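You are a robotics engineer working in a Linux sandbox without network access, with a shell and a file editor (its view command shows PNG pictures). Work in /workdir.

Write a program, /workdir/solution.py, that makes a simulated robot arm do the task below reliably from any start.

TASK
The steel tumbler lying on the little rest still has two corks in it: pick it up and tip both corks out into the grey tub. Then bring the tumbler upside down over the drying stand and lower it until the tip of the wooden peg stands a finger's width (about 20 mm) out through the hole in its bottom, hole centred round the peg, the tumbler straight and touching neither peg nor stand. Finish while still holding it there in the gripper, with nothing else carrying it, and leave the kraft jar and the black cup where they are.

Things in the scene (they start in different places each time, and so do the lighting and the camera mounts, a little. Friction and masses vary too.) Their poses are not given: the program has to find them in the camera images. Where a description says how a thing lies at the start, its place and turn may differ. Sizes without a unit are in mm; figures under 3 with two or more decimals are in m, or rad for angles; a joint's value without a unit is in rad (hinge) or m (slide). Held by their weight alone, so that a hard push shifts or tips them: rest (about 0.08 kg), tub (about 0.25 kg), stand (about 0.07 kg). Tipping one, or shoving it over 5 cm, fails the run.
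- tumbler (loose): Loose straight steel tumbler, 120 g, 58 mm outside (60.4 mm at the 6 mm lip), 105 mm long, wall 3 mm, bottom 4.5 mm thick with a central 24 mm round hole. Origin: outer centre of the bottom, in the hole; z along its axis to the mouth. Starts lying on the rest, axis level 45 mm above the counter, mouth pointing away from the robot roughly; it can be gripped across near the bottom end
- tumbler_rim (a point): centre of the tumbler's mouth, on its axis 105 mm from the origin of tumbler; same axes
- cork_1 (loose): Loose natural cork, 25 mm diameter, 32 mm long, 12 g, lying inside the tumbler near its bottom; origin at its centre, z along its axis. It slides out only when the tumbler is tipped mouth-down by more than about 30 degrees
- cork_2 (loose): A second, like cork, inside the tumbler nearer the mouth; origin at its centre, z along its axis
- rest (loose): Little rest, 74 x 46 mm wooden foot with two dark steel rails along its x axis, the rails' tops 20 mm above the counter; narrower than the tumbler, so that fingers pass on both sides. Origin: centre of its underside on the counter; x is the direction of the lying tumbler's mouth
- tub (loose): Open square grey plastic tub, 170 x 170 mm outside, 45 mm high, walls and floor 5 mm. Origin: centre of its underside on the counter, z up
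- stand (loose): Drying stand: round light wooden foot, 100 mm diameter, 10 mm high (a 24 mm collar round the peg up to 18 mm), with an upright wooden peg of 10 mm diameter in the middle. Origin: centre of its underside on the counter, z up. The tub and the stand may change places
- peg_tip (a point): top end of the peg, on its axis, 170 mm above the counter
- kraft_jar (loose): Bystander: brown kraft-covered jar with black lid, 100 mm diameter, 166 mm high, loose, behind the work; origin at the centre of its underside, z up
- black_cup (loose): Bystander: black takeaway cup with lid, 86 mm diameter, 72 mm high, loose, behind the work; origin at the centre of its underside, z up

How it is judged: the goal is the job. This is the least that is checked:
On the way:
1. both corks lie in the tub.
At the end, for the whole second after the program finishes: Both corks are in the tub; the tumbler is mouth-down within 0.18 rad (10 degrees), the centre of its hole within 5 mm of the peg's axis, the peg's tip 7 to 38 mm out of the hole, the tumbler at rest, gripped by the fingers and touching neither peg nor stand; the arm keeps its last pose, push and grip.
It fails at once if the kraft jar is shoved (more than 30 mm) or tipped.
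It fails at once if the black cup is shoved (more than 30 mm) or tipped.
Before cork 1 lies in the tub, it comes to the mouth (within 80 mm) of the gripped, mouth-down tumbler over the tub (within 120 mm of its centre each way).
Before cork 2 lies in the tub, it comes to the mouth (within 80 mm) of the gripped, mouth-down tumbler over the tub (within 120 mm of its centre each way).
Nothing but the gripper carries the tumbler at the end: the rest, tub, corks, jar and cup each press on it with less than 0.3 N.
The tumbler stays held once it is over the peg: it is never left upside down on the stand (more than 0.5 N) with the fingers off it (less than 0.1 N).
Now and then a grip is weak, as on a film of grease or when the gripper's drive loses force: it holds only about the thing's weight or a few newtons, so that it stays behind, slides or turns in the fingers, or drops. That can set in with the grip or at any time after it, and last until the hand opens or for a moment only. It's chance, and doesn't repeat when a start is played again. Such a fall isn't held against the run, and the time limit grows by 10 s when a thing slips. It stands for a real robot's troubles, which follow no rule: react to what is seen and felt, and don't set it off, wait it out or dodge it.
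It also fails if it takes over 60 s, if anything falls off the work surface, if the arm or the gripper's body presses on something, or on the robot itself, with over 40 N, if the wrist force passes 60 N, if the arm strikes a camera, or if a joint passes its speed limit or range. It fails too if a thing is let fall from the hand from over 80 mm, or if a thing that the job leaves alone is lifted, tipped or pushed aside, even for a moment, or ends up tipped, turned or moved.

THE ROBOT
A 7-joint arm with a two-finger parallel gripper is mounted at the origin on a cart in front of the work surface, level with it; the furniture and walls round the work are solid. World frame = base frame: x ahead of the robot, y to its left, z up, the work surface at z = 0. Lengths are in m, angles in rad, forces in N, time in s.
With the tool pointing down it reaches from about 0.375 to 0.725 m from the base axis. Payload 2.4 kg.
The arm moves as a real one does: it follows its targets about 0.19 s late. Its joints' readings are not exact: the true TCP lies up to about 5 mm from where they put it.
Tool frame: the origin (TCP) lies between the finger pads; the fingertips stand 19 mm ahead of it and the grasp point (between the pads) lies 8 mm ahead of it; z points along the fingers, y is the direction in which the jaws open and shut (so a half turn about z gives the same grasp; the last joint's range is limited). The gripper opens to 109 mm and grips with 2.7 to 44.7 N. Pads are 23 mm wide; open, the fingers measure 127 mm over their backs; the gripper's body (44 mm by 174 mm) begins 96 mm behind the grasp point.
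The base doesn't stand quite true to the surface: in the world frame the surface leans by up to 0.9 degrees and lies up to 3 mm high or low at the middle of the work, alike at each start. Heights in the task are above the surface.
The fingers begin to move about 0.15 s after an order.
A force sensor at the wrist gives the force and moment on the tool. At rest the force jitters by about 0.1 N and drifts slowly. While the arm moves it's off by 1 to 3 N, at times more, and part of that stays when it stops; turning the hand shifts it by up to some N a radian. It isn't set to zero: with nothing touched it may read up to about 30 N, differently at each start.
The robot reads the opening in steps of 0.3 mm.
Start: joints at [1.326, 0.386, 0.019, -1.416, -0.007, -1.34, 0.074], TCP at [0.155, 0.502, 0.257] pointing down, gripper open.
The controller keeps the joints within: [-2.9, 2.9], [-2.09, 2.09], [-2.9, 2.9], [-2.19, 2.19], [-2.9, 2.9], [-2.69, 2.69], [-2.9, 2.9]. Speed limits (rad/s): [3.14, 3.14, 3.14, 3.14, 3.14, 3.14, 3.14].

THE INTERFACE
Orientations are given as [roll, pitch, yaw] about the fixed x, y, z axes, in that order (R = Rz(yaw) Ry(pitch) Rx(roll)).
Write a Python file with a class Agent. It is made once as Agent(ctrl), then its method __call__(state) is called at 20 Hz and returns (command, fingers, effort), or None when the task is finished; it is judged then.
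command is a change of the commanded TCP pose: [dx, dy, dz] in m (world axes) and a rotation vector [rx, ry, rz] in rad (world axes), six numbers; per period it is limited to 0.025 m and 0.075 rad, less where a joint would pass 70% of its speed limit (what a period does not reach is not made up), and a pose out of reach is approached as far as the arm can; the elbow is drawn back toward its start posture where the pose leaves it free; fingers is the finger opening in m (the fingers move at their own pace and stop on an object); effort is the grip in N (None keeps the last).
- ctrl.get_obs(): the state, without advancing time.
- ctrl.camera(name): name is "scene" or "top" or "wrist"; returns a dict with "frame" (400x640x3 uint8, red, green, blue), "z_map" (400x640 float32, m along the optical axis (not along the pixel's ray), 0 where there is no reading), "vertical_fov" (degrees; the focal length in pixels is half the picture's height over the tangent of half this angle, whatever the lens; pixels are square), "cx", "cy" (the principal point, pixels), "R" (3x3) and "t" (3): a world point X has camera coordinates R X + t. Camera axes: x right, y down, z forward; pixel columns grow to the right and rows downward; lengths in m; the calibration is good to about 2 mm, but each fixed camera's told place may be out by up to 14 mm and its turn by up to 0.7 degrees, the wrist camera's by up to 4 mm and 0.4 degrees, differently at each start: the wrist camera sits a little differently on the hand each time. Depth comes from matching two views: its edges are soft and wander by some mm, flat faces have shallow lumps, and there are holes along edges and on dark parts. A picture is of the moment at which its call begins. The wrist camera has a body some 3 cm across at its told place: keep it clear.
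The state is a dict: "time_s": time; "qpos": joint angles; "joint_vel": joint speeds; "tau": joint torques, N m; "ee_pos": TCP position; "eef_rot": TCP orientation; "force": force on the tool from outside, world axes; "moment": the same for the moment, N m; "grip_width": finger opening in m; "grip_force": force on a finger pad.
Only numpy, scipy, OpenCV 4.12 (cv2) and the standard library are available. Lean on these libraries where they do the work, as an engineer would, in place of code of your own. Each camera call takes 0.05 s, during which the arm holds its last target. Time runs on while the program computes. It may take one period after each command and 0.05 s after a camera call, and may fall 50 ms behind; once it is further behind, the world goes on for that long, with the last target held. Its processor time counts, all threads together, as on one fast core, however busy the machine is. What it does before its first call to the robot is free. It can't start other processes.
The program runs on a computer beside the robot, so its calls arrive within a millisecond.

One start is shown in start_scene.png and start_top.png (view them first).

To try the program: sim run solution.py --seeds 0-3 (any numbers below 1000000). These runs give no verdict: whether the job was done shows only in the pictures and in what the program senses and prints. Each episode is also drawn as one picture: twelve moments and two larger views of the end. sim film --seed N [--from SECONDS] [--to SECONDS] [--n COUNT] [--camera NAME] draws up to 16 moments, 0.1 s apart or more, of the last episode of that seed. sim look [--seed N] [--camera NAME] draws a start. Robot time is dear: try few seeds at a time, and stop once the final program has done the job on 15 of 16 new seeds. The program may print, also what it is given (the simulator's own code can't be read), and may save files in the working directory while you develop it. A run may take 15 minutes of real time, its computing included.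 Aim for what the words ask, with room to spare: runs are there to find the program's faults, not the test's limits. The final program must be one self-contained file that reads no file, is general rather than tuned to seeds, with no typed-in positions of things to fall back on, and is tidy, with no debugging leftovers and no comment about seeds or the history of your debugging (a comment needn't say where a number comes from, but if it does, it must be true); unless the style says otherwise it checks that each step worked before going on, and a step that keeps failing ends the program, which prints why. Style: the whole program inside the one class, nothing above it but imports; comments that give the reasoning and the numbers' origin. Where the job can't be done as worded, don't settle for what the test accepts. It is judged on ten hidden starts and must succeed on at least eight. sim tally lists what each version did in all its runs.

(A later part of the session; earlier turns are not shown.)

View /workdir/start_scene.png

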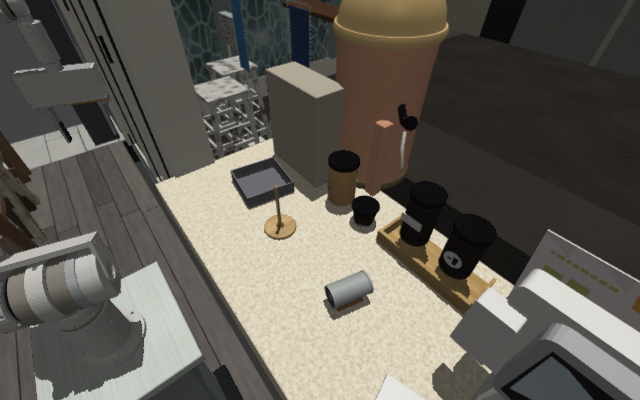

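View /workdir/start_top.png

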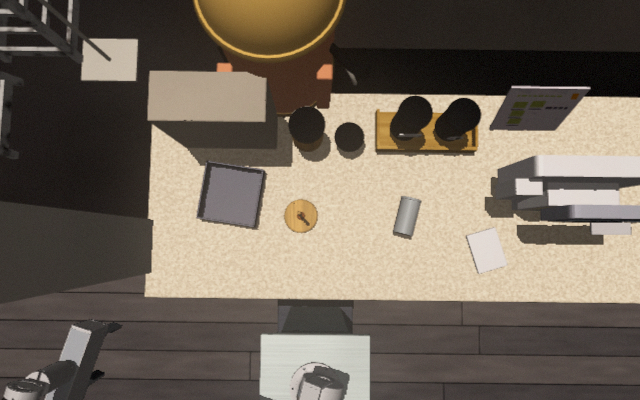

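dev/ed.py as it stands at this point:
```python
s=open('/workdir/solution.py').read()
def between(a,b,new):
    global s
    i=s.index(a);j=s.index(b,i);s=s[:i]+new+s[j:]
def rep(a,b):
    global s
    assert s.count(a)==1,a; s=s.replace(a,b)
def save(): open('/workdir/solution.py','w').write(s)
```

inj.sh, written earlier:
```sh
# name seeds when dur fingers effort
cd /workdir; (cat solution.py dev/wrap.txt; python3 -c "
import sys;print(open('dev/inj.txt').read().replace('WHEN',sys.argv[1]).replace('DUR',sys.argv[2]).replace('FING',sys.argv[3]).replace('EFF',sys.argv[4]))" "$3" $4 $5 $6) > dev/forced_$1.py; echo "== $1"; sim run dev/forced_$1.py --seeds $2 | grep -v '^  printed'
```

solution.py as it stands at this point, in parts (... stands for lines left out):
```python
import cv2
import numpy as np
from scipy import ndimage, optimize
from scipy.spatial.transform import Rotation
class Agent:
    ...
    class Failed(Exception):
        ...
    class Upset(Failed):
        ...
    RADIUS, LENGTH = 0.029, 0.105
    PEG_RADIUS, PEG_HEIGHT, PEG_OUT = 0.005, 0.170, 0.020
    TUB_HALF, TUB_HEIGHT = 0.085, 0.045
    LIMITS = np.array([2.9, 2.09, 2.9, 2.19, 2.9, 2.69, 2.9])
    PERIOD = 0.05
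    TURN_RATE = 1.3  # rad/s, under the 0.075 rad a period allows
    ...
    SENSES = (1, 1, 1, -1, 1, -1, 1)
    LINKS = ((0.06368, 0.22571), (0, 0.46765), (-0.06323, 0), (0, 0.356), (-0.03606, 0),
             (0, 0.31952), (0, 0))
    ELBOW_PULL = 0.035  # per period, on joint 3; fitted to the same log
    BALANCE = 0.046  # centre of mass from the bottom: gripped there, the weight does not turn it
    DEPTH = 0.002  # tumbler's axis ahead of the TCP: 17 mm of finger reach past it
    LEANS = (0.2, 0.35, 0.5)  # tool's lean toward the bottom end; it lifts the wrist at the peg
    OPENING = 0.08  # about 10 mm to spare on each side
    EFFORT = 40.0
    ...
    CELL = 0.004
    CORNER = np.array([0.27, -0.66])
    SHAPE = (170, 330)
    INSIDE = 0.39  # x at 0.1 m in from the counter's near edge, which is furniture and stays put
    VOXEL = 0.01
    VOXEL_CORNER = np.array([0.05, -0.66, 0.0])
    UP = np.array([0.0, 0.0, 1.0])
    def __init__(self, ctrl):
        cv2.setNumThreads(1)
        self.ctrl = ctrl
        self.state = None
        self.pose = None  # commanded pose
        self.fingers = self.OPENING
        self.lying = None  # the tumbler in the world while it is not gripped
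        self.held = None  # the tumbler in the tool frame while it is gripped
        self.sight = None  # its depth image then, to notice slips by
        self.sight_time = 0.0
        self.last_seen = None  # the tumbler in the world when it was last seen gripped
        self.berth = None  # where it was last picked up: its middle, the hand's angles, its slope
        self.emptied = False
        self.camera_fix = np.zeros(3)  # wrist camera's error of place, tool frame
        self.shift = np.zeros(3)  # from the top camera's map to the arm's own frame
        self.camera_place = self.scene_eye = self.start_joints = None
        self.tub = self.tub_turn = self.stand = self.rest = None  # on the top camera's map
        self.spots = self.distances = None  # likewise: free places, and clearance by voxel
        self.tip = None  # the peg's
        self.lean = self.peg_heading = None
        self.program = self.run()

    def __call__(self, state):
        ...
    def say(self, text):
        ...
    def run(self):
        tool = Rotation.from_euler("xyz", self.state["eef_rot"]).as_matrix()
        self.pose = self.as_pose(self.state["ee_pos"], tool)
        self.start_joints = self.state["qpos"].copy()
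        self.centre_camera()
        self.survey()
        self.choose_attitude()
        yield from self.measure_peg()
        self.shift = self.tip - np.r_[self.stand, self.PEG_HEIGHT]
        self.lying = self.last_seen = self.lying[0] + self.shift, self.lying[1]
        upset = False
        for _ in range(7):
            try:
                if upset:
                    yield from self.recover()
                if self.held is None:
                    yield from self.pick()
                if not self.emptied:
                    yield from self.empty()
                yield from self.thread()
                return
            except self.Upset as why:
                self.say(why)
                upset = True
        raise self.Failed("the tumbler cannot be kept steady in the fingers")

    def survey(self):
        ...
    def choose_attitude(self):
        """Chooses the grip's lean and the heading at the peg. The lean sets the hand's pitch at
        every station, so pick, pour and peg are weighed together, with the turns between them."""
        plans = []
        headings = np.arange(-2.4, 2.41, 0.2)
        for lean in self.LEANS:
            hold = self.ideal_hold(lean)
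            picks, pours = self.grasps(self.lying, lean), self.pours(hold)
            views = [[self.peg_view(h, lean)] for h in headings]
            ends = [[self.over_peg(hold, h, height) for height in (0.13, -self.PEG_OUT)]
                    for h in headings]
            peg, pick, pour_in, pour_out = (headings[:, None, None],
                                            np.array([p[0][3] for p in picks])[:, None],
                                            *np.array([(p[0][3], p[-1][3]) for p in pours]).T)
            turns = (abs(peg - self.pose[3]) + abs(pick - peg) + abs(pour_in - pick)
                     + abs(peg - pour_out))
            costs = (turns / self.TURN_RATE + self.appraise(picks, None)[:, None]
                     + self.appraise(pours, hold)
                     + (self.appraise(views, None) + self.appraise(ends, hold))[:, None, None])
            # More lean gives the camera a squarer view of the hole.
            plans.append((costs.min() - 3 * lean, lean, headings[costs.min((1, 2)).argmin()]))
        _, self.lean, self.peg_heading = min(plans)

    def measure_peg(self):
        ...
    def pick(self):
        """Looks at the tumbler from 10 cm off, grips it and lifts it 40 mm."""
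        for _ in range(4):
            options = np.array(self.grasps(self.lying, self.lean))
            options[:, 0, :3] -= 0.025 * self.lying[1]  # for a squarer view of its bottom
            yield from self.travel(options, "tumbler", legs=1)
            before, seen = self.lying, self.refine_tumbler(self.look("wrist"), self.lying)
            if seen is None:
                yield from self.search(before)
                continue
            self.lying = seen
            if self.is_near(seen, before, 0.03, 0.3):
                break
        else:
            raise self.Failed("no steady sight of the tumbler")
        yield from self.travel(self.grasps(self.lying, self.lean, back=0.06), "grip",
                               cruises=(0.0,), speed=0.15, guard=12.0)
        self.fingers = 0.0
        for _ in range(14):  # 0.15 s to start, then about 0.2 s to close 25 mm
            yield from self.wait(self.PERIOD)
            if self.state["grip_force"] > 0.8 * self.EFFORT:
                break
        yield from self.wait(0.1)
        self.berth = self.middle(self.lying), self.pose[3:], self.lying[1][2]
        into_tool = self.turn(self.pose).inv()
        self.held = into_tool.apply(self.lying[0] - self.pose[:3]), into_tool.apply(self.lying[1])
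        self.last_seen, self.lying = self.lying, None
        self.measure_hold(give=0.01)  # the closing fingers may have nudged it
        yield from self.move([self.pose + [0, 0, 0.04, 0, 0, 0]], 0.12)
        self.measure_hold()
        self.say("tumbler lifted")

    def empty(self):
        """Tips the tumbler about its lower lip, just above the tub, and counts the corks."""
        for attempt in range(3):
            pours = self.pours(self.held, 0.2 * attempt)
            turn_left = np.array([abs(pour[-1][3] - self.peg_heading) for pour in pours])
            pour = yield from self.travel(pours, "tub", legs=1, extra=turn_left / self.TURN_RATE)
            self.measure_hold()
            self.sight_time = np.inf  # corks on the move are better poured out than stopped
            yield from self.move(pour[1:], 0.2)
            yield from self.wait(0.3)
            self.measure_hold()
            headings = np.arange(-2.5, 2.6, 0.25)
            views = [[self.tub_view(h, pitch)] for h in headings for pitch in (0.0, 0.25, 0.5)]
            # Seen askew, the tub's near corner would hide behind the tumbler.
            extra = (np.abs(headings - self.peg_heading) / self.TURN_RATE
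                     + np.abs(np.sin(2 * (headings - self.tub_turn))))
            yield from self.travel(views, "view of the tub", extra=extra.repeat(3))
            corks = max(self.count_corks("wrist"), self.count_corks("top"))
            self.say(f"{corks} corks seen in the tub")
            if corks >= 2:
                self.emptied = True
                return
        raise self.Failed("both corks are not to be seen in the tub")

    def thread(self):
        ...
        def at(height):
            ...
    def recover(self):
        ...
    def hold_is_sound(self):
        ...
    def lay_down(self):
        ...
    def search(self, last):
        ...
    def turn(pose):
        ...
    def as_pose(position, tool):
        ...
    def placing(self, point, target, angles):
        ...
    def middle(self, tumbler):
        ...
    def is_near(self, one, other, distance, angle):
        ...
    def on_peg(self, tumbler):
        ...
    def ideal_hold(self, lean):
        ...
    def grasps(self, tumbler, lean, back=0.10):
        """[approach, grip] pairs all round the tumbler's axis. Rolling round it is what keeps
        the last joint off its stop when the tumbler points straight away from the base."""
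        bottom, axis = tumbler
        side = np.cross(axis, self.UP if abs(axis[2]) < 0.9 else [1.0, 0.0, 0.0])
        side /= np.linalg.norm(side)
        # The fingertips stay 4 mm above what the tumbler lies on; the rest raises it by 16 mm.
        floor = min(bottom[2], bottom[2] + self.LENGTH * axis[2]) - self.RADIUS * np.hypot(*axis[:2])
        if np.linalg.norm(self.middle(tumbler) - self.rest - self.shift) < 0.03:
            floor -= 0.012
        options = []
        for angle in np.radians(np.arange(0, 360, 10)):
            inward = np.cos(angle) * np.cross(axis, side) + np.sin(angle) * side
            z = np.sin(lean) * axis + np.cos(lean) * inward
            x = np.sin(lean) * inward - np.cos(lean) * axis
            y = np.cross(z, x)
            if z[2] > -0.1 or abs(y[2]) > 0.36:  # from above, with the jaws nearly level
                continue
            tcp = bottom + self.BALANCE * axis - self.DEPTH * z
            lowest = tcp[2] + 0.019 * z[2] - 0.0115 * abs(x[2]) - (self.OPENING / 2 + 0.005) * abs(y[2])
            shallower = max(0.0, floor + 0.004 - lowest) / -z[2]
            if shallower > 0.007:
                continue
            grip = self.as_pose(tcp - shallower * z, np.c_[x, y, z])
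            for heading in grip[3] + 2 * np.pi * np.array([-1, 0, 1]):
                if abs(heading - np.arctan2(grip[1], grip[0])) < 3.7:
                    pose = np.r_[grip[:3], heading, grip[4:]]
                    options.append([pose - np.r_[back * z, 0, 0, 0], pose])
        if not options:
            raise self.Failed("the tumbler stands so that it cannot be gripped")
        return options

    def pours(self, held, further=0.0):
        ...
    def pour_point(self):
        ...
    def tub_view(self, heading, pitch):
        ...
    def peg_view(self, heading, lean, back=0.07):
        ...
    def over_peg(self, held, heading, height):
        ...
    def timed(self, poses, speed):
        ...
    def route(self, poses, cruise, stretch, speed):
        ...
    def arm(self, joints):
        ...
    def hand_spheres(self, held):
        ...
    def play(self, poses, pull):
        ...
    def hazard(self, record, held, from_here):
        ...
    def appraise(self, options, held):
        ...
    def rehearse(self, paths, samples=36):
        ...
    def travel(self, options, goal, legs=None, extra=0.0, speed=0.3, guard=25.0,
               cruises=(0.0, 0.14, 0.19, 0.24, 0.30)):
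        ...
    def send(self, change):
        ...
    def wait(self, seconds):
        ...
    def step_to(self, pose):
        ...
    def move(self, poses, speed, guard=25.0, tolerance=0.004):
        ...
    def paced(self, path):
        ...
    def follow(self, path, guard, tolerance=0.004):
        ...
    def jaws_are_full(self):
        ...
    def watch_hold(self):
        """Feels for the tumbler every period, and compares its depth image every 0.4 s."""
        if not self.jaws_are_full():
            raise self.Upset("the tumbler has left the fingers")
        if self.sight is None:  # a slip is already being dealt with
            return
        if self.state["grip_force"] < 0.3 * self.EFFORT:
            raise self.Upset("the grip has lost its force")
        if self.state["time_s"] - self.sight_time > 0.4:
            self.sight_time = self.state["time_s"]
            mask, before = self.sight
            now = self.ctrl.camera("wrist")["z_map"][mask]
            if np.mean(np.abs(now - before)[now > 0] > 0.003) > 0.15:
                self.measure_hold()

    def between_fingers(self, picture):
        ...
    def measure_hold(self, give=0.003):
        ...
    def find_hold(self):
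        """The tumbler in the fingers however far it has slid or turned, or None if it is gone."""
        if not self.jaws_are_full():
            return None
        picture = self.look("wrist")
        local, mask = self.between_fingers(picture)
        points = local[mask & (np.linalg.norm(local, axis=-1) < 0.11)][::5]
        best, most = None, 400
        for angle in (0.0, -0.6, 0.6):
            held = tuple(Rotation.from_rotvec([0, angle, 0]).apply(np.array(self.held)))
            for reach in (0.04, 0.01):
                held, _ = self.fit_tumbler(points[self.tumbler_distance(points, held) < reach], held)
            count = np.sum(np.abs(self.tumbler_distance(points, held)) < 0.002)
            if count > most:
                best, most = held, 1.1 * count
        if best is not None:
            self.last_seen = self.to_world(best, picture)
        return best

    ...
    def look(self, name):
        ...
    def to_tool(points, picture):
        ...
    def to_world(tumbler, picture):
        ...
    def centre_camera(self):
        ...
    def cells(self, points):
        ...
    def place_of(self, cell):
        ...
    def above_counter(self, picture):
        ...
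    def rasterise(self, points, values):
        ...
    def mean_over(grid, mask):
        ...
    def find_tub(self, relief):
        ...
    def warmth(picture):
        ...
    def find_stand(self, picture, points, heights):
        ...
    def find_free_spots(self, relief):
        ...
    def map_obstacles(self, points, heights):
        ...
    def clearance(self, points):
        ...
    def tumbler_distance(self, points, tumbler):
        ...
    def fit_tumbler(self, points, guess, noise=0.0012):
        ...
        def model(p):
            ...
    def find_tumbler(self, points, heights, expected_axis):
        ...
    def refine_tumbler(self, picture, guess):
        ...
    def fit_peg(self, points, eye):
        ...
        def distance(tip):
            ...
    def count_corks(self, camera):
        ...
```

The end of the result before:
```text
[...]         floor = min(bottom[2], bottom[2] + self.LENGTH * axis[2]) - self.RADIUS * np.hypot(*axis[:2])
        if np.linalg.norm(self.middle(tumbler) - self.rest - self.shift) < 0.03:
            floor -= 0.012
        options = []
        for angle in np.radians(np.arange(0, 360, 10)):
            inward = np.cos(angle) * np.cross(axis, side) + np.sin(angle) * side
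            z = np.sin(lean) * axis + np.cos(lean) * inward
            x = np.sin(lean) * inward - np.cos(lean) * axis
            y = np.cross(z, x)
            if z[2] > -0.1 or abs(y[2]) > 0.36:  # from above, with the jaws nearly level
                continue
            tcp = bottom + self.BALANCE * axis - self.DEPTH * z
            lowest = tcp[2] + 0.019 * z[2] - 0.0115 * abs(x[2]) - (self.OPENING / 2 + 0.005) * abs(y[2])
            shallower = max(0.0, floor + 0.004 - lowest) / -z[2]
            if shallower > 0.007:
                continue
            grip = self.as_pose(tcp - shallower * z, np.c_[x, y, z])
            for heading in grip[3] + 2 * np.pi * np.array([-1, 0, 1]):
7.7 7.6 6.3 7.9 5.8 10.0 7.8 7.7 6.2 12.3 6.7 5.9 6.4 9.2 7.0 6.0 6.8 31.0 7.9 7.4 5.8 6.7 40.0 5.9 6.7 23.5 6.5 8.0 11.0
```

```bash
cd /workdir/dev; python3 - <<'E'
from ed import *
rep("self.sight_time = np.inf  # corks","self.sight = None  # corks")
rep('''        if self.sight is None:  # a slip is already being dealt with
            return
''','''        tool = Rotation.from_euler("xyz", self.state["eef_rot"]).as_matrix()
        self.last_seen = self.to_world(self.held, {"tcp": self.state["ee_pos"], "tool": tool})
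        if self.sight is None:  # in mid-pour, or a slip is already being dealt with
            return
''')
rep("when it was last seen gripped","when it was last known gripped")
rep('''        floor = min(bottom[2], bottom[2] + self.LENGTH * axis[2]) - self.RADIUS * np.hypot(*axis[:2])''','''        floor = bottom[2] + min(0.0, self.LENGTH * axis[2]) - self.RADIUS * np.hypot(*axis[:2])''')
rep('''            lowest = tcp[2] + 0.019 * z[2] - 0.0115 * abs(x[2]) - (self.OPENING / 2 + 0.005) * abs(y[2])''','''            lowest = tcp[2] - np.abs([x[2], y[2], z[2]]) @ [0.0115, self.OPENING / 2 + 0.005, 0.019]''')
rep('''                held, _ = self.fit_tumbler(points[self.tumbler_distance(points, held) < reach], held)''','''                near = self.tumbler_distance(points, held) < reach
                held, _ = self.fit_tumbler(points[near], held)''')
rep('''            peg, pick, pour_in, pour_out = (headings[:, None, None],
                                            np.array([p[0][3] for p in picks])[:, None],
                                            *np.array([(p[0][3], p[-1][3]) for p in pours]).T)
''','''            # Every combination, indexed [peg, pick, pour].
            peg, pick = headings[:, None, None], picks[:, 0, 3, None]
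            pour_in, pour_out = pours[:, 0, 3], pours[:, -1, 3]
''')
rep('''so that it cannot be gripped")
        return options''','''so that it cannot be gripped")
        return np.array(options)''')
rep("options = np.array(self.grasps(self.lying, self.lean))","options = self.grasps(self.lying, self.lean)")
rep("turn_left = np.array([abs(pour[-1][3] - self.peg_heading) for pour in pours])","turn_left = np.abs(pours[:, -1, 3] - self.peg_heading)")
save()
E
cd ..; awk 'length>100{print FILENAME": "FNR": "length}' solution.py; sed -n '420,$p' solution.py
# grease-like test: tumbler slides a little while the force reading stays normal
cp dev/inj.txt dev/inj.bak; sed -i "s/        r=Logged.__call__(s, st)/        if s.t0 is not None and not s.over or s.t0 is not None and st['time_s']<s.t0+.6: st=dict(st,grip_force=40.)\n        r=Logged.__call__(s, st)/" dev/inj.txt;  bash dev/inj.sh grease 8 "s.emptied and s.pose[5]>1 and s.pose[2]<.22" 0.04 0.0625 2.7; mv dev/inj.bak dev/inj.txt
```

```text
            for heading in grip[3] + 2 * np.pi * np.array([-1, 0, 1]):
                if abs(heading - np.arctan2(grip[1], grip[0])) < 3.7:
                    pose = np.r_[grip[:3], heading, grip[4:]]
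                    options.append([pose - np.r_[back * z, 0, 0, 0], pose])
        if not options:
            raise self.Failed("the tumbler stands so that it cannot be gripped")
        return np.array(options)

    def pours(self, held, further=0.0):
        """Ways to tip the tumbler, at every heading, some swinging as they go to miss the walls.
        Corks slide at about 30 degrees: the mouth arrives 11 degrees down and ends at 66. The
        lower lip stays 10 mm above the height of the tub's rim, so that the corks fall softly,
        and 15 mm short of the point aimed at, since they fly on a little."""
        bottom, axis = held
        lip = bottom + self.LENGTH * axis + self.RADIUS * np.array([axis[2], 0.0, -axis[0]])
        bearing = np.arctan2(self.tub[1], self.tub[0])
        start, swing, share = np.meshgrid(bearing + np.arange(-2.8, 2.81, 0.2), (-0.7, 0.0, 0.7),
                                          np.linspace(0, 1, 4), indexing="ij")
        heading = (start + swing * share).ravel()
        pitch = 0.2 + (0.95 + further) * share.ravel() - np.arctan2(axis[2], -axis[0])
        poses = np.c_[self.pour_point() + 0.015 * np.c_[np.cos(heading), np.sin(heading)],
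                      np.full(len(heading), self.TUB_HEIGHT + 0.010), heading, 0 * heading, pitch]
        poses[:, :3] += self.shift - self.turn(poses).apply(lip)
        return poses.reshape(-1, 4, 6)

    def pour_point(self):
        """The tub's centre; beside something tall, 25 mm from it toward the open."""
        angles = np.linspace(0, 2 * np.pi, 16, endpoint=False)
        around = np.c_[np.cos(angles), np.sin(angles), 0 * angles]
        room = self.clearance(np.r_[self.tub, 0.25] + self.shift + 0.08 * around)
        return self.tub + (0.025 * around[room.argmax(), :2] if room.min() < 0.08 else 0)

    def tub_view(self, heading, pitch):
        """Puts the tub 0.47 m from the camera in the strip of picture that the tumbler leaves
        free, which is some 20 degrees high and so takes in the whole floor."""
        point = self.camera_place + [0.03, 0.0, 0.47]
        return self.placing(point, np.r_[self.tub, 0.02] + self.shift, [heading, 0.0, pitch])

    def peg_view(self, heading, lean, back=0.07):
        """Short of the peg by more than the fingers' 19 mm plus the top camera's 30 mm error."""
        return self.placing([0.0, 0.0, back], self.tip, [heading, 0.0, np.pi / 2 - lean])

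    def over_peg(self, held, heading, height):
        """The tumbler upright, mouth down, its hole `height` above the peg's tip."""
        bottom, axis = held
        angles = [heading, -np.arcsin(axis[1]), np.arctan2(-axis[0], axis[2])]
        return self.placing(bottom, self.tip + height * self.UP, angles)

    # ------------------------------------------------------------------ planning

    def timed(self, poses, speed):
        """One pose per period through these, averaged over 0.35 s so that the accelerations
        stay under 1 m/s^2, a tenth of the weight."""
        poses = np.array(poses)
        legs = np.diff(poses, axis=0)
        times = np.maximum(np.linalg.norm(legs[:, :3], axis=1) / speed,
                           np.linalg.norm(legs[:, 3:], axis=1) / self.TURN_RATE)
        times = np.r_[0.0, np.cumsum(times + 1e-6)]
        ticks = np.arange(-3, np.ceil(times[-1] / self.PERIOD) + 4) * self.PERIOD
        path = np.column_stack([np.interp(ticks, times, column) for column in poses.T])
        return ndimage.uniform_filter1d(path, 7, axis=0, mode="nearest")[1:]

    def route(self, poses, cruise, stretch, speed):
        """Up to the cruising height, across while turning, and down into `poses`. A pitched hand
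        swings its wrist in a wide circle, so with `stretch` = (from, to), shares of the way
        across, most of the turning is done there with the hand as upright as the corks allow."""
        rise, fall = self.pose.copy(), poses[0].copy()
        rise[2], fall[2] = max(rise[2], cruise), max(fall[2], cruise)
        between = []
        for share, turned in zip(stretch, (0.1, 0.9)):
            pose = rise + (fall - rise) * [share, share, share, turned, 0, 0]
            pose[4:] = 0.0
            if self.held is not None and max(rise[5], fall[5]) < 0:
                pose[5] = max(rise[5], fall[5])
            pose[:2] *= max(1.0, 0.45 / np.linalg.norm(pose[:2]))  # the elbow's limit, with room
            between.append(pose)
        return self.timed([self.pose, rise, *between, fall, *poses], speed)

    def arm(self, joints):
        """Joint origins and axes, TCP and tool rotation for many joint vectors at once."""
        x, y, z = (np.tile(unit, (len(joints), 1)) for unit in np.eye(3))
        point, origins, axes = np.zeros((len(joints), 3)), [], []
        for i, (sense, (aside, ahead)) in enumerate(zip(self.SENSES, self.LINKS)):
            c, s = np.cos(joints[:, i, None]), np.sin(sense * joints[:, i, None])
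            origins.append(point)
            axes.append(sense * (y if i % 2 else z))
            if i % 2:
                z, x = c * z + s * x, c * x - s * z
            else:
                x, y = c * x + s * y, c * y - s * x
            point = point + aside * y + ahead * z
        return np.stack(origins, 1), np.stack(axes, 1), point, np.stack([-x, -y, z], 2)

    def hand_spheres(self, held):
        """Rows of (x, y, z, radius) in the tool frame that cover the hand and its load."""
        jaw = (self.OPENING / 2 if held is None else self.RADIUS) + 0.004
        spheres = [(0, s * jaw, z, 0.011) for s in (-1, 1) for z in (0.008, -0.02, -0.05)]
        spheres += [(0, y, z, 0.032) for y in (-0.066, -0.022, 0.022, 0.066)
                    for z in (-0.108, -0.145)]
        spheres += [(0, 0, -0.19, 0.04), (0, 0, -0.245, 0.04), (*self.camera_place, 0.028)]
        if held is not None:
            spheres += [(*(held[0] + s * held[1]), 0.033) for s in (0.016, 0.052, 0.089)]
        return np.array(spheres)

    def play(self, poses, pull):
        """Imitates the controller along many paths, poses[step, path], from the present joints.
        Returns per step the joints, their origins and axes, the tool's pose, its miss and J J^T."""
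        turns = self.turn(poses.reshape(-1, 6)).as_matrix().reshape(len(poses), -1, 3, 3)
        joints, record = np.tile(self.state["qpos"], (poses.shape[1], 1)), []
        for pose, turn in zip(poses, turns):
            for step in range(3):
                origins, axes, tcp, tool = self.arm(joints)
                error = np.c_[pose[:, :3] - tcp, 0.5 * np.cross(tool, turn, axis=1).sum(2)]
                columns = np.concatenate([np.cross(axes, tcp[:, None] - origins), axes], 2)
                drift = np.zeros_like(joints)
                if step == 0:
                    drift[:, 2] = pull * (self.start_joints[2] - joints[:, 2])
                left = error - np.einsum("nji,nj->ni", columns, drift)
                gram = columns.transpose(0, 2, 1) @ columns + 1e-4 * np.eye(6)
                change = (columns @ np.linalg.solve(gram, left[..., None]))[..., 0] + drift
                joints = joints + np.clip(change, -0.5, 0.5)
            record.append((joints, origins, axes, tcp, tool, np.linalg.norm(error, axis=1), gram))
        return [np.array(part) for part in zip(*record)]

    def hazard(self, record, held, from_here):
        """Per path, a penalty in seconds' worth for nearing obstacles or joint limits; 1000 and
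        over means that the path cannot be run."""
        joints, origins, axes, tcp, tool, miss, gram = record
        hand = self.hand_spheres(held)
        wrist, elbow = origins[..., 5, :], origins[..., 4, :]
        hub = tcp - self.LINKS[5][1] * tool[..., 2] + 0.04 * axes[..., 5, :]
        links = [hub] + [wrist + share * (elbow - wrist) for share in (0, 0.2, 0.45, 0.7, 1)]
        centres = np.concatenate([tcp[..., None, :] + hand[:, :3] @ tool.swapaxes(-1, -2),
                                  np.stack(links, 2)], 2)
        radii = np.r_[hand[:, 3], 0.05, 0.05, 0.055, 0.06, 0.065, 0.08]
        # The elbow wanders, so the arm is given a wider berth than the hand.
        berth = np.r_[np.full(len(hand), 0.035), np.full(len(links), 0.07)]
        gaps = np.minimum(self.clearance(centres),
                          np.linalg.norm(centres - self.scene_eye, axis=-1) - 0.06) - radii
        crowding = (np.clip(1 - gaps.min(0) / berth, 0, None) ** 2).sum(1)
        # The counter and the lying tumbler have to be come close to: only touching counts.
        gaps = np.minimum(gaps, centres[..., 2] - self.shift[2] - radii)
        if held is None and self.lying is not None:
            gaps = np.minimum(gaps, self.tumbler_distance(centres, self.lying) - radii)
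        room = self.LIMITS - np.abs(joints)
        least_gap, least_room = -0.004, 0.03
        if from_here:  # what starts too near something may leave it, but not come nearer
            least_gap = np.minimum(least_gap, gaps[0] - 0.006)
            least_room = np.minimum(least_room, room[0] - 0.02)
        blocked = (gaps < least_gap).any((0, 2)) | (room < least_room).any((0, 2))
        cost = 8 * crowding + 15 * np.clip(1 - room.min((0, 2)) / 0.25, 0, None) ** 2
        if held is not None:  # a tumbler that slips should not fall far, nor near the edge
            cost += 60 * np.clip(self.INSIDE - tcp[..., 0].min(0), 0, None)
            cost += 8 * tcp[..., 2].mean(0)
        # Manipulability is about 0.12 in easy postures and 0 where the joints line up.
        ease = np.sqrt(np.linalg.det(gram).min(0))
        cost += 30 * np.clip(1 - ease / 0.07, 0, None) ** 2
        return cost + 1000.0 * (blocked | (miss.max(0) > 0.02))

    def appraise(self, options, held):
        """The hazard of the poses themselves, whatever the way to them, with the elbow settled."""
        options = np.array(options).swapaxes(0, 1)
        lead_in = np.linspace(self.pose, options[0], 12)
        record = self.play(np.concatenate([lead_in, options[:1], options[:1], options]), 0.8)
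        cost = self.hazard([part[-len(options):] for part in record], held, from_here=False)
        return cost + 5 * np.abs(options[-1, :, 4])  # level jaws are preferred

    def rehearse(self, paths, samples=36):
        """The seconds each path takes plus its hazard, and a penalty for whirling a joint."""
        periods = np.array([len(path) for path in paths])
        poses = np.stack([path[np.linspace(0, len(path) - 1, samples).astype(int)]
                          for path in paths], 1)
        record = self.play(poses, np.minimum(self.ELBOW_PULL * periods / samples, 1.0))
        seconds = periods * self.PERIOD
        fastest = np.abs(record[0][3:] - record[0][:-3]).max((0, 2)) * samples / 3 / seconds
        return (seconds + self.hazard(record, self.held, from_here=True)
                + 4 * np.clip(fastest - 1.9, 0, None) + 5 * np.abs(poses[-1, :, 4]))

    def travel(self, options, goal, legs=None, extra=0.0, speed=0.3, guard=25.0,
               cruises=(0.0, 0.14, 0.19, 0.24, 0.30)):
        """Rehearses the routes into the eight likeliest options (each a list of poses), and runs
        the best as far as its first `legs` poses. Returns that option."""
        self.state = self.ctrl.get_obs()
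        options, extra = np.array(options), np.broadcast_to(extra, len(options))
        turns = np.abs(options[:, 0, 3] - self.pose[3])
        likely = np.argsort(self.appraise(options, self.held) + turns / self.TURN_RATE + extra)[:8]
        stretches = [(), (0.15, 0.85), (0.0, 0.4), (0.6, 1.0)] if len(cruises) > 1 else [()]
        ways = [(i, cruise, stretch) for i in likely for cruise in cruises for stretch in stretches]
        costs = self.rehearse([self.route(options[i], *way, speed) for i, *way in ways])
        best, *way = ways[np.argmin(costs + [extra[i] for i, *_ in ways])]
        if costs.min() >= 1000:
            raise self.Failed(f"no clear way to the {goal}")
        yield from self.follow(self.route(options[best][:legs], *way, speed), guard)
        return options[best]

    # ------------------------------------------------------------------ moving

    def send(self, change):
        yield change, self.fingers, self.EFFORT
        if self.held is not None:
            self.watch_hold()

    def wait(self, seconds):
        for _ in range(round(seconds / self.PERIOD)):
            yield from self.send(np.zeros(6))

    def step_to(self, pose):
        twist = (self.turn(pose) * self.turn(self.pose).inv()).as_rotvec()
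        change, self.pose = np.r_[pose[:3] - self.pose[:3], twist], pose
        yield from self.send(change)

    def move(self, poses, speed, guard=25.0, tolerance=0.004):
        yield from self.follow(self.timed([self.pose, *poses], speed), guard, tolerance)

    def paced(self, path):
        """Slows a path wherever a joint would pass 1.8 rad/s: from 2.2 rad/s the controller
        cuts commands short, and the hand would stray from the rehearsed way."""
        joints = self.play(path[::2, None], 2 * self.ELBOW_PULL)[0][:, 0]
        speeds = np.abs(np.gradient(joints, axis=0)).max(1) / (2 * self.PERIOD)
        dwell = ndimage.maximum_filter1d(np.clip(speeds / 1.8, 1, 4), 3).repeat(2)[:len(path)]
        times = np.cumsum(ndimage.uniform_filter1d(dwell, 5))
        ticks = np.arange(times[0], times[-1] + 1)
        return np.column_stack([np.interp(ticks, times, column) for column in path.T])

    def follow(self, path, guard, tolerance=0.004):
        """Runs a path, backing off if the wrist's force changes by `guard`; then lets the arm
        come to rest, and makes up what it fell short by. At rest it still wanders by 1 mm."""
        force = self.state["force"].copy()
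        path = [*self.paced(path), *[path[-1]] * 5]
        for i, pose in enumerate(path):
            yield from self.step_to(pose)
            if np.linalg.norm(self.state["force"] - force) > guard:
                for earlier in path[:i][::-1][:10]:
                    yield from self.step_to(earlier)
                raise self.Upset("the hand has bumped into something")
        for attempt in range(6):
            for _ in range(12):
                before = self.state["ee_pos"].copy()
                yield from self.wait(self.PERIOD)
                if np.linalg.norm(self.state["ee_pos"] - before) < 0.0005:
                    break
            actual = Rotation.from_euler("xyz", self.state["eef_rot"])
            short = np.r_[self.pose[:3] - self.state["ee_pos"],
                          (self.turn(self.pose) * actual.inv()).as_rotvec()]
            miss = max(np.linalg.norm(short[:3]), np.linalg.norm(short[3:]) / 5)
            if miss < tolerance + 0.001 * attempt:
                return
            if np.linalg.norm(self.state["force"] - force) > guard / 2:
                raise self.Upset("the hand is pressing on something")
< truncated lines 250-366 >
..._map"] > 0) & ((cells >= 0) & (cells < self.SHAPE)).all(-1)
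        keep &= picture["points"][..., 2] > -0.05
        picture["kept"] = keep
        points = picture["points"][keep]
        low = points[(points[:, 2] < 0.04) & (points[:, 0] < 0.72)][::23]
        plane = np.array([0.0, 0.0, np.median(low[:, 2])])
        design = np.c_[low[:, :2], np.ones(len(low))]
        for band in (0.015, 0.008, 0.004, 0.004):
            flat = np.abs(design @ plane - low[:, 2]) < band
            plane = np.linalg.lstsq(design[flat], low[flat, 2], rcond=None)[0]
        return points, points[:, 2] - points[:, :2] @ plane[:2] - plane[2]

    def rasterise(self, points, values):
        """The greatest value in each cell of the map, with pinholes closed."""
        grid = np.zeros(self.SHAPE, np.float32)
        cells = np.clip(self.cells(points), 0, np.array(self.SHAPE) - 1)
        np.maximum.at(grid, tuple(cells.T), values.astype(np.float32))
        return cv2.morphologyEx(grid, cv2.MORPH_CLOSE, np.ones((3, 3), np.uint8))

    @staticmethod
    def mean_over(grid, mask):
        kernel = mask.astype(np.float32) / mask.sum()
        return cv2.filter2D(grid, -1, kernel, borderType=cv2.BORDER_CONSTANT)

    def find_tub(self, relief):
        """The square of thin walls with low ground inside and outside; its centre and turn."""
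        relief = np.minimum(relief, 0.035)
        x, y = np.mgrid[-36:37, -36:37] * self.CELL
        best = (-np.inf,)
        for turn in np.radians(np.arange(-45, 45, 5)):
            c, s = np.cos(turn), np.sin(turn)
            inset = self.TUB_HALF - np.maximum(np.abs(c * x + s * y), np.abs(c * y - s * x))
            wall = (inset > -0.001) & (inset < 0.006)
            ground = ((inset > 0.013) & (inset < 0.03)) | ((inset > -0.016) & (inset < -0.009))
            kernel = (wall / wall.sum() - ground / ground.sum()).astype(np.float32)
            score = cv2.filter2D(relief, -1, kernel, borderType=cv2.BORDER_CONSTANT)
            best = max(best, (score.max(), turn, np.unravel_index(score.argmax(), self.SHAPE)))
        if best[0] < 0.010:
            raise self.Failed("the tub is not to be seen")
        return self.place_of(best[2]), best[1]

    @staticmethod
    def warmth(picture):
        """High for wood and cork, near zero for grey and black, in light and in shadow."""
        red, _, blue = picture["frame"][picture["kept"]].astype(np.float32).T
        return (red - blue) / (red + blue + 20)

    def find_stand(self, picture, points, heights):
        """The low 100 mm disc that is more wood-coloured than the ring of counter round it."""
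        low = heights < 0.022
        wood = self.rasterise(points[low], self.warmth(picture)[low])
        relief = self.rasterise(points[low], heights[low])
        radius = np.hypot(*np.mgrid[-17:18, -17:18]) * self.CELL
        disc, ring = (radius > 0.02) & (radius < 0.05), (radius > 0.05) & (radius < 0.064)
        contrast = self.mean_over(wood, disc) - self.mean_over(wood, ring)
        raised = self.mean_over(relief, disc) - self.mean_over(relief, ring)
        score = np.where(raised > 0.003, contrast, 0)
        if score.max() < 0.06:
            raise self.Failed("no stand in the top view")
        return self.place_of(np.unravel_index(score.argmax(), self.SHAPE))

    def find_free_spots(self, relief):
        """Places in easy reach where the tumbler could lie, whichever way it points."""
        busy = cv2.medianBlur(relief, 5) > 0.013  # above the top camera's lumps
        room = ndimage.distance_transform_edt(~busy, sampling=self.CELL)[::10, ::10]
        spots = self.place_of(10 * np.argwhere(room > 0.075))
        spots = spots[np.linalg.norm(spots - self.stand, axis=1) > 0.125]
        reach = np.linalg.norm(spots, axis=1)
        self.spots = spots[(reach > 0.44) & (reach < 0.7) & (spots[:, 0] > self.INSIDE)]

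    def map_obstacles(self, points, heights):
        """Distance to the nearest thing, each taken as solid from its top down. The tub and the
        peg are too thin for the top camera's depth, so they are drawn from their sizes."""
        c, s = np.cos(self.tub_turn), np.sin(self.tub_turn)
        x, y = ((points[:, :2] - self.tub) @ [[c, -s], [s, c]]).T
        inset = self.TUB_HALF - np.maximum(np.abs(x), np.abs(y))
        heights = np.where((inset > 0) & (inset < 0.005), self.TUB_HEIGHT, heights)
        keep = np.linalg.norm(points[:, :2] - self.stand, axis=1) > 0.055
        keep &= (heights > 0.03) & ~((inset > -0.01) & (inset < 0)) & (inset < 0.005)
        tops = np.vstack([np.c_[points[keep, :2], heights[keep]], [*self.stand, self.PEG_HEIGHT]])
        columns = np.full((92, 134), -1.0)
        cells = np.rint((tops - self.VOXEL_CORNER)[:, :2] / self.VOXEL).astype(int)
        np.maximum.at(columns, tuple(cells.T), tops[:, 2])
        free = np.arange(76) * self.VOXEL > columns[..., None]
        self.distances = ndimage.distance_transform_edt(free, sampling=self.VOXEL)

    def clearance(self, points):
        index = (points - self.shift - self.VOXEL_CORNER) / self.VOXEL
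        return ndimage.map_coordinates(self.distances, np.moveaxis(index, -1, 0), order=1,
                                       mode="nearest")

    def tumbler_distance(self, points, tumbler):
        """Signed distance to the tumbler, taken as a solid cylinder."""
        offset = points - self.middle(tumbler)
        along = offset @ tumbler[1]
        side = np.sqrt(np.maximum((offset ** 2).sum(-1) - along ** 2, 0)) - self.RADIUS
        end = np.abs(along) - self.LENGTH / 2
        return np.where((side > 0) & (end > 0), np.hypot(side, end), np.maximum(side, end))

    def fit_tumbler(self, points, guess, noise=0.0012):
        """The cylinder through the points, and the share of them that lie on it."""
        if len(points) < 100:
            return guess, 0.0
        points = points[::len(points) // 600 + 1]
        across = np.linalg.svd(guess[1][None])[2][1:]

        def model(p):
            axis = guess[1] + p[3:] @ across / 0.05  # all five parameters in metres
            axis /= np.linalg.norm(axis)
            return self.middle(guess) + p[:3] - axis * self.LENGTH / 2, axis

        p = np.zeros(5)
        for scale in (3 * noise, noise):
            p = optimize.least_squares(lambda p: self.tumbler_distance(points, model(p)) / scale,
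                                       p, loss="cauchy", x_scale=0.005, ftol=1e-4, max_nfev=25).x
        return model(p), np.mean(np.abs(self.tumbler_distance(points, model(p))) < 2 * noise)

    def find_tumbler(self, points, heights, expected_axis):
        """Tries the cylinder on every broad, low blob; z is counted from the counter."""
        band = (heights > 0.035) & (heights < 0.125)
        cloud = np.c_[points[band, :2], heights[band]]
        blobs = ndimage.binary_fill_holes(self.rasterise(cloud, cloud[:, 2]) > 0).astype(np.uint8)
        labels, count = ndimage.label(cv2.morphologyEx(blobs, cv2.MORPH_OPEN, np.ones((6, 6))))
        owner = labels[tuple(np.clip(self.cells(cloud), 0, np.array(self.SHAPE) - 1).T)]
        best, best_share = None, 0.7
        for label in range(1, count + 1):
            blob = cloud[owner == label]
            if not 0.0015 < (labels == label).sum() * self.CELL ** 2 < 0.009:
                continue
            centre, top = blob.mean(0), np.percentile(blob[:, 2], 95)
            length = np.r_[np.linalg.eigh(np.cov(blob[:, :2].T))[1][:, 1], 0.0]
            guesses = [(np.r_[centre[:2], top - self.RADIUS] - length * self.LENGTH / 2, length)]
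            if top > 0.09:
                guesses.append((np.r_[centre[:2], top], -self.UP))
            for guess in guesses:
                found, share = self.fit_tumbler(blob, guess, noise=0.002)
                ends = np.percentile((blob - found[0]) @ found[1], [1, 99])
                if found[1][2] > -0.8 and ends[1] - ends[0] < 0.8 * self.LENGTH:
                    continue
                if share > best_share:
                    best, best_share = found, share
        if best is not None and abs(best[1][2]) < 0.8 and best[1] @ expected_axis < 0:
            best = best[0] + self.LENGTH * best[1], -best[1]
        return best

    def refine_tumbler(self, picture, guess):
        """The tumbler in a close wrist picture, turned round if the near end is the open one."""
        points = picture["points"][picture["solid"]][::3]
        points = points[(points[:, 2] > self.shift[2] + 0.025)
                        & (self.to_tool(points, picture)[:, 2] > 0.025)]
        for reach in (0.025, 0.01, 0.005):
            bottom, axis = guess
            # Corks or a wall beyond an end can pass for its face, but not for the round side:
            # where the whole length of that is in sight, it places the ends.
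            along = (points - bottom) @ axis
            radial = points - bottom - np.outer(along, axis)
            side = np.abs(np.linalg.norm(radial, axis=1) - self.RADIUS) < 0.002
            side &= (radial[:, 2] > 0.018) & (np.abs(along - self.LENGTH / 2) < 0.09)
            if side.sum() > 100:
                first, last = np.percentile(along[side], [1, 99])
                if abs(last - first - self.LENGTH) < 0.015:
                    guess = bottom + axis * (first + last - self.LENGTH) / 2, axis
            guess, share = self.fit_tumbler(points[self.tumbler_distance(points, guess) < reach],
                                            guess)
        if share < 0.75:
            return None
        bottom, axis = guess
        if (picture["eye"] - bottom) @ axis > -0.03:
            return guess
        # Half way between the hole and the wall, the bottom is steel and the mouth is air.
        angles = np.linspace(0, 2 * np.pi, 60)
        across = np.linalg.svd(axis[None])[2][1:]
        ring = bottom + 0.019 * np.c_[np.cos(angles), np.sin(angles)] @ across
        x, y, z = ((ring - picture["eye"]) @ picture["R"].T).T
        pixels = picture["focal"] * np.array([y, x]) / z + [[picture["cy"]], [picture["cx"]]]
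        depth = ndimage.map_coordinates(picture["z_map"], pixels, order=0)
        if np.sum(depth > z + 0.008) > 0.5 * np.sum(depth > 0):
            return bottom + self.LENGTH * axis, -axis
        return guess

    def fit_peg(self, points, eye):
        """The tip of the upright, round-ended rod through the points, or None."""
        if len(points) < 60:
            return None
        points = points[::len(points) // 500 + 1]
        front = np.median(points[:, :2], axis=0)
        away = (front - eye[:2]) / np.linalg.norm(front - eye[:2])
        guess = np.r_[front + 0.8 * self.PEG_RADIUS * away, np.percentile(points[:, 2], 99)]

        def distance(tip):
            offset = points - tip + self.PEG_RADIUS * self.UP
            offset[:, 2] = np.maximum(offset[:, 2], 0)
            return (np.linalg.norm(offset, axis=1) - self.PEG_RADIUS) / 0.001

        fit = optimize.least_squares(distance, guess, loss="cauchy", x_scale=0.002, max_nfev=25)
        if np.mean(np.abs(fit.fun) < 2) < 0.6:
            return None
        return np.r_[fit.x[:2], guess[2]]

    def count_corks(self, camera):
        """The corks this camera sees in the tub: raised patches on its floor. Next to the walls
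        colour has to tell them apart, but not elsewhere, as a cork's stamped end is grey."""
        picture = self.look(camera)
        points, heights = self.above_counter(picture)
        centre, turn = self.tub, self.tub_turn
        if camera == "wrist":  # the walls are found again, as this camera places them
            near = np.linalg.norm(points[:, :2] - self.tub - self.shift[:2], axis=1) < 0.16
            near &= heights < 0.06
            centre, turn = self.find_tub(self.rasterise(points[near], heights[near]))
        c, s = np.cos(turn), np.sin(turn)
        spread = np.abs((points[:, :2] - centre) @ [[c, -s], [s, c]]).max(1)
        warmth = self.warmth(picture)
        floor = (spread < 0.07) & (heights < 0.012)
        if floor.sum() < 100:
            return 0
        cork = (spread < self.TUB_HALF - 0.003) & (heights > 0.016) & (heights < 0.06)
        inner = (spread < 0.071) & (heights < 0.042) & picture["solid"][picture["kept"]]
        inner &= camera == "wrist"  # the top camera's depth is too coarse to go by alone
        cork &= inner | (warmth > np.median(warmth[floor]) + 0.15)
        labels, count = ndimage.label(self.rasterise(points[cork], heights[cork]) > 0)
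        corks = 0
        for label in range(1, count + 1):
            cells = np.argwhere(labels == label).astype(np.float32)
            # One cork spans 41 mm at most; two side by side span 50 mm or more.
            if len(cells) * self.CELL ** 2 > 0.00014:
                corks += 1 if 2 * cv2.minEnclosingCircle(cells)[1] * self.CELL < 0.046 else 2
        return corks
== grease
seed 8: ran (36.62 s, 1.02 s of it while the program computed)
  peaks (forces smoothed over 0.04 s; joint_speed as a share of its limit): {'wrist_N': 3.08, 'joint_speed': 0.56}
    [  0.0 s] tumbler [ 0.483 -0.131  0.045], tub [0.576 0.338], stand [0.444 0.118]
       0.0-3.6 peg cost 3.5 ok 20/20 [0.446 0.057 0.204 1.6   0.    1.071] [-0.43  0.58  0.03 -1.72  0.91 -1.52 -2.39]
    [  3.6 s] peg tip at [0.4419 0.1236 0.1742]
       3.6-8.5 tumbler cost 13.5 ok 61/160 [ 0.459 -0.148  0.137 -2.862 -0.175 -0.5  ] [-0.27  0.42 -0.4  -1.89  0.89 -0.89  1.68]
       8.5-10.0 grip cost 9.9 ok 4/8 [ 0.528 -0.108  0.054 -2.832 -0.175 -0.517] [-0.36  0.56 -0.1  -1.9   0.99 -0.64  1.64]
       11.3 hold [-5.  -0.   6.5] lean 0.492 -0.005 w 58.7 F 40.0
    [ 11.3 s] the tumbler has moved in the fingers
       11.6-13.0 counter cost 2.2 ok 147/160 [ 0.547  0.021  0.083 -2.032 -0.    -0.492] [-0.28  0.53  0.16 -1.79  0.57 -0.76  1.47]
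       14.8-16.2 tumbler cost 1.1 ok 60/60 [ 0.515 -0.043  0.133 -2.029 -0.    -0.499] [-0.41  0.44  0.14 -1.76  0.55 -0.93  1.4 ]
       16.2-17.8 grip cost 1.2 ok 3/3 [ 0.553  0.017  0.038 -2.04   0.    -0.508] [-0.32  0.61  0.19 -1.81  0.62 -0.67  1.39]
    [ 19.5 s] tumbler lifted
       19.5-22.2 tub cost 14.2 ok 81/160 [ 0.536  0.263  0.104 -1.869  0.    -0.291] [ 0.32  0.55  0.11 -1.63  0.23 -0.79  2.13]
       24.1-28.6 view of the tub cost 16.2 ok 88/160 [0.557 0.102 0.247 1.5   0.    0.5  ] [-0.35  0.42  0.47 -1.47  0.32 -1.23 -1.52]
    [ 28.6 s] 2 corks seen in the tub
       28.6-30.6 peg cost 7.9 ok 20/20 [0.441 0.116 0.26  1.6   0.008 1.093] [-0.59  0.43  0.38 -1.8   0.9  -1.41 -2.19]
       INJECT at 31.1583 [0.44 0.12 0.22 1.6  0.01 1.09]
       31.5 hold [-4.  -0.1 10.3] lean 0.478 -0.010 w 60.4 F 40.0
    [ 31.5 s] the tumbler has moved in the fingers
    [ 34.4 s] peg 12.1 mm out, 1.0 mm off centre, tumbler 0.5 degrees off upright
    [ 35.2 s] peg 19.2 mm out, 0.7 mm off centre, tumbler 0.3 degrees off upright
    [ 35.2 s] done
    dev/log_610842155.pkl end 35.2083
seed 8 drawn, picture: /workdir/pics/film_44_8.png
1 run
```

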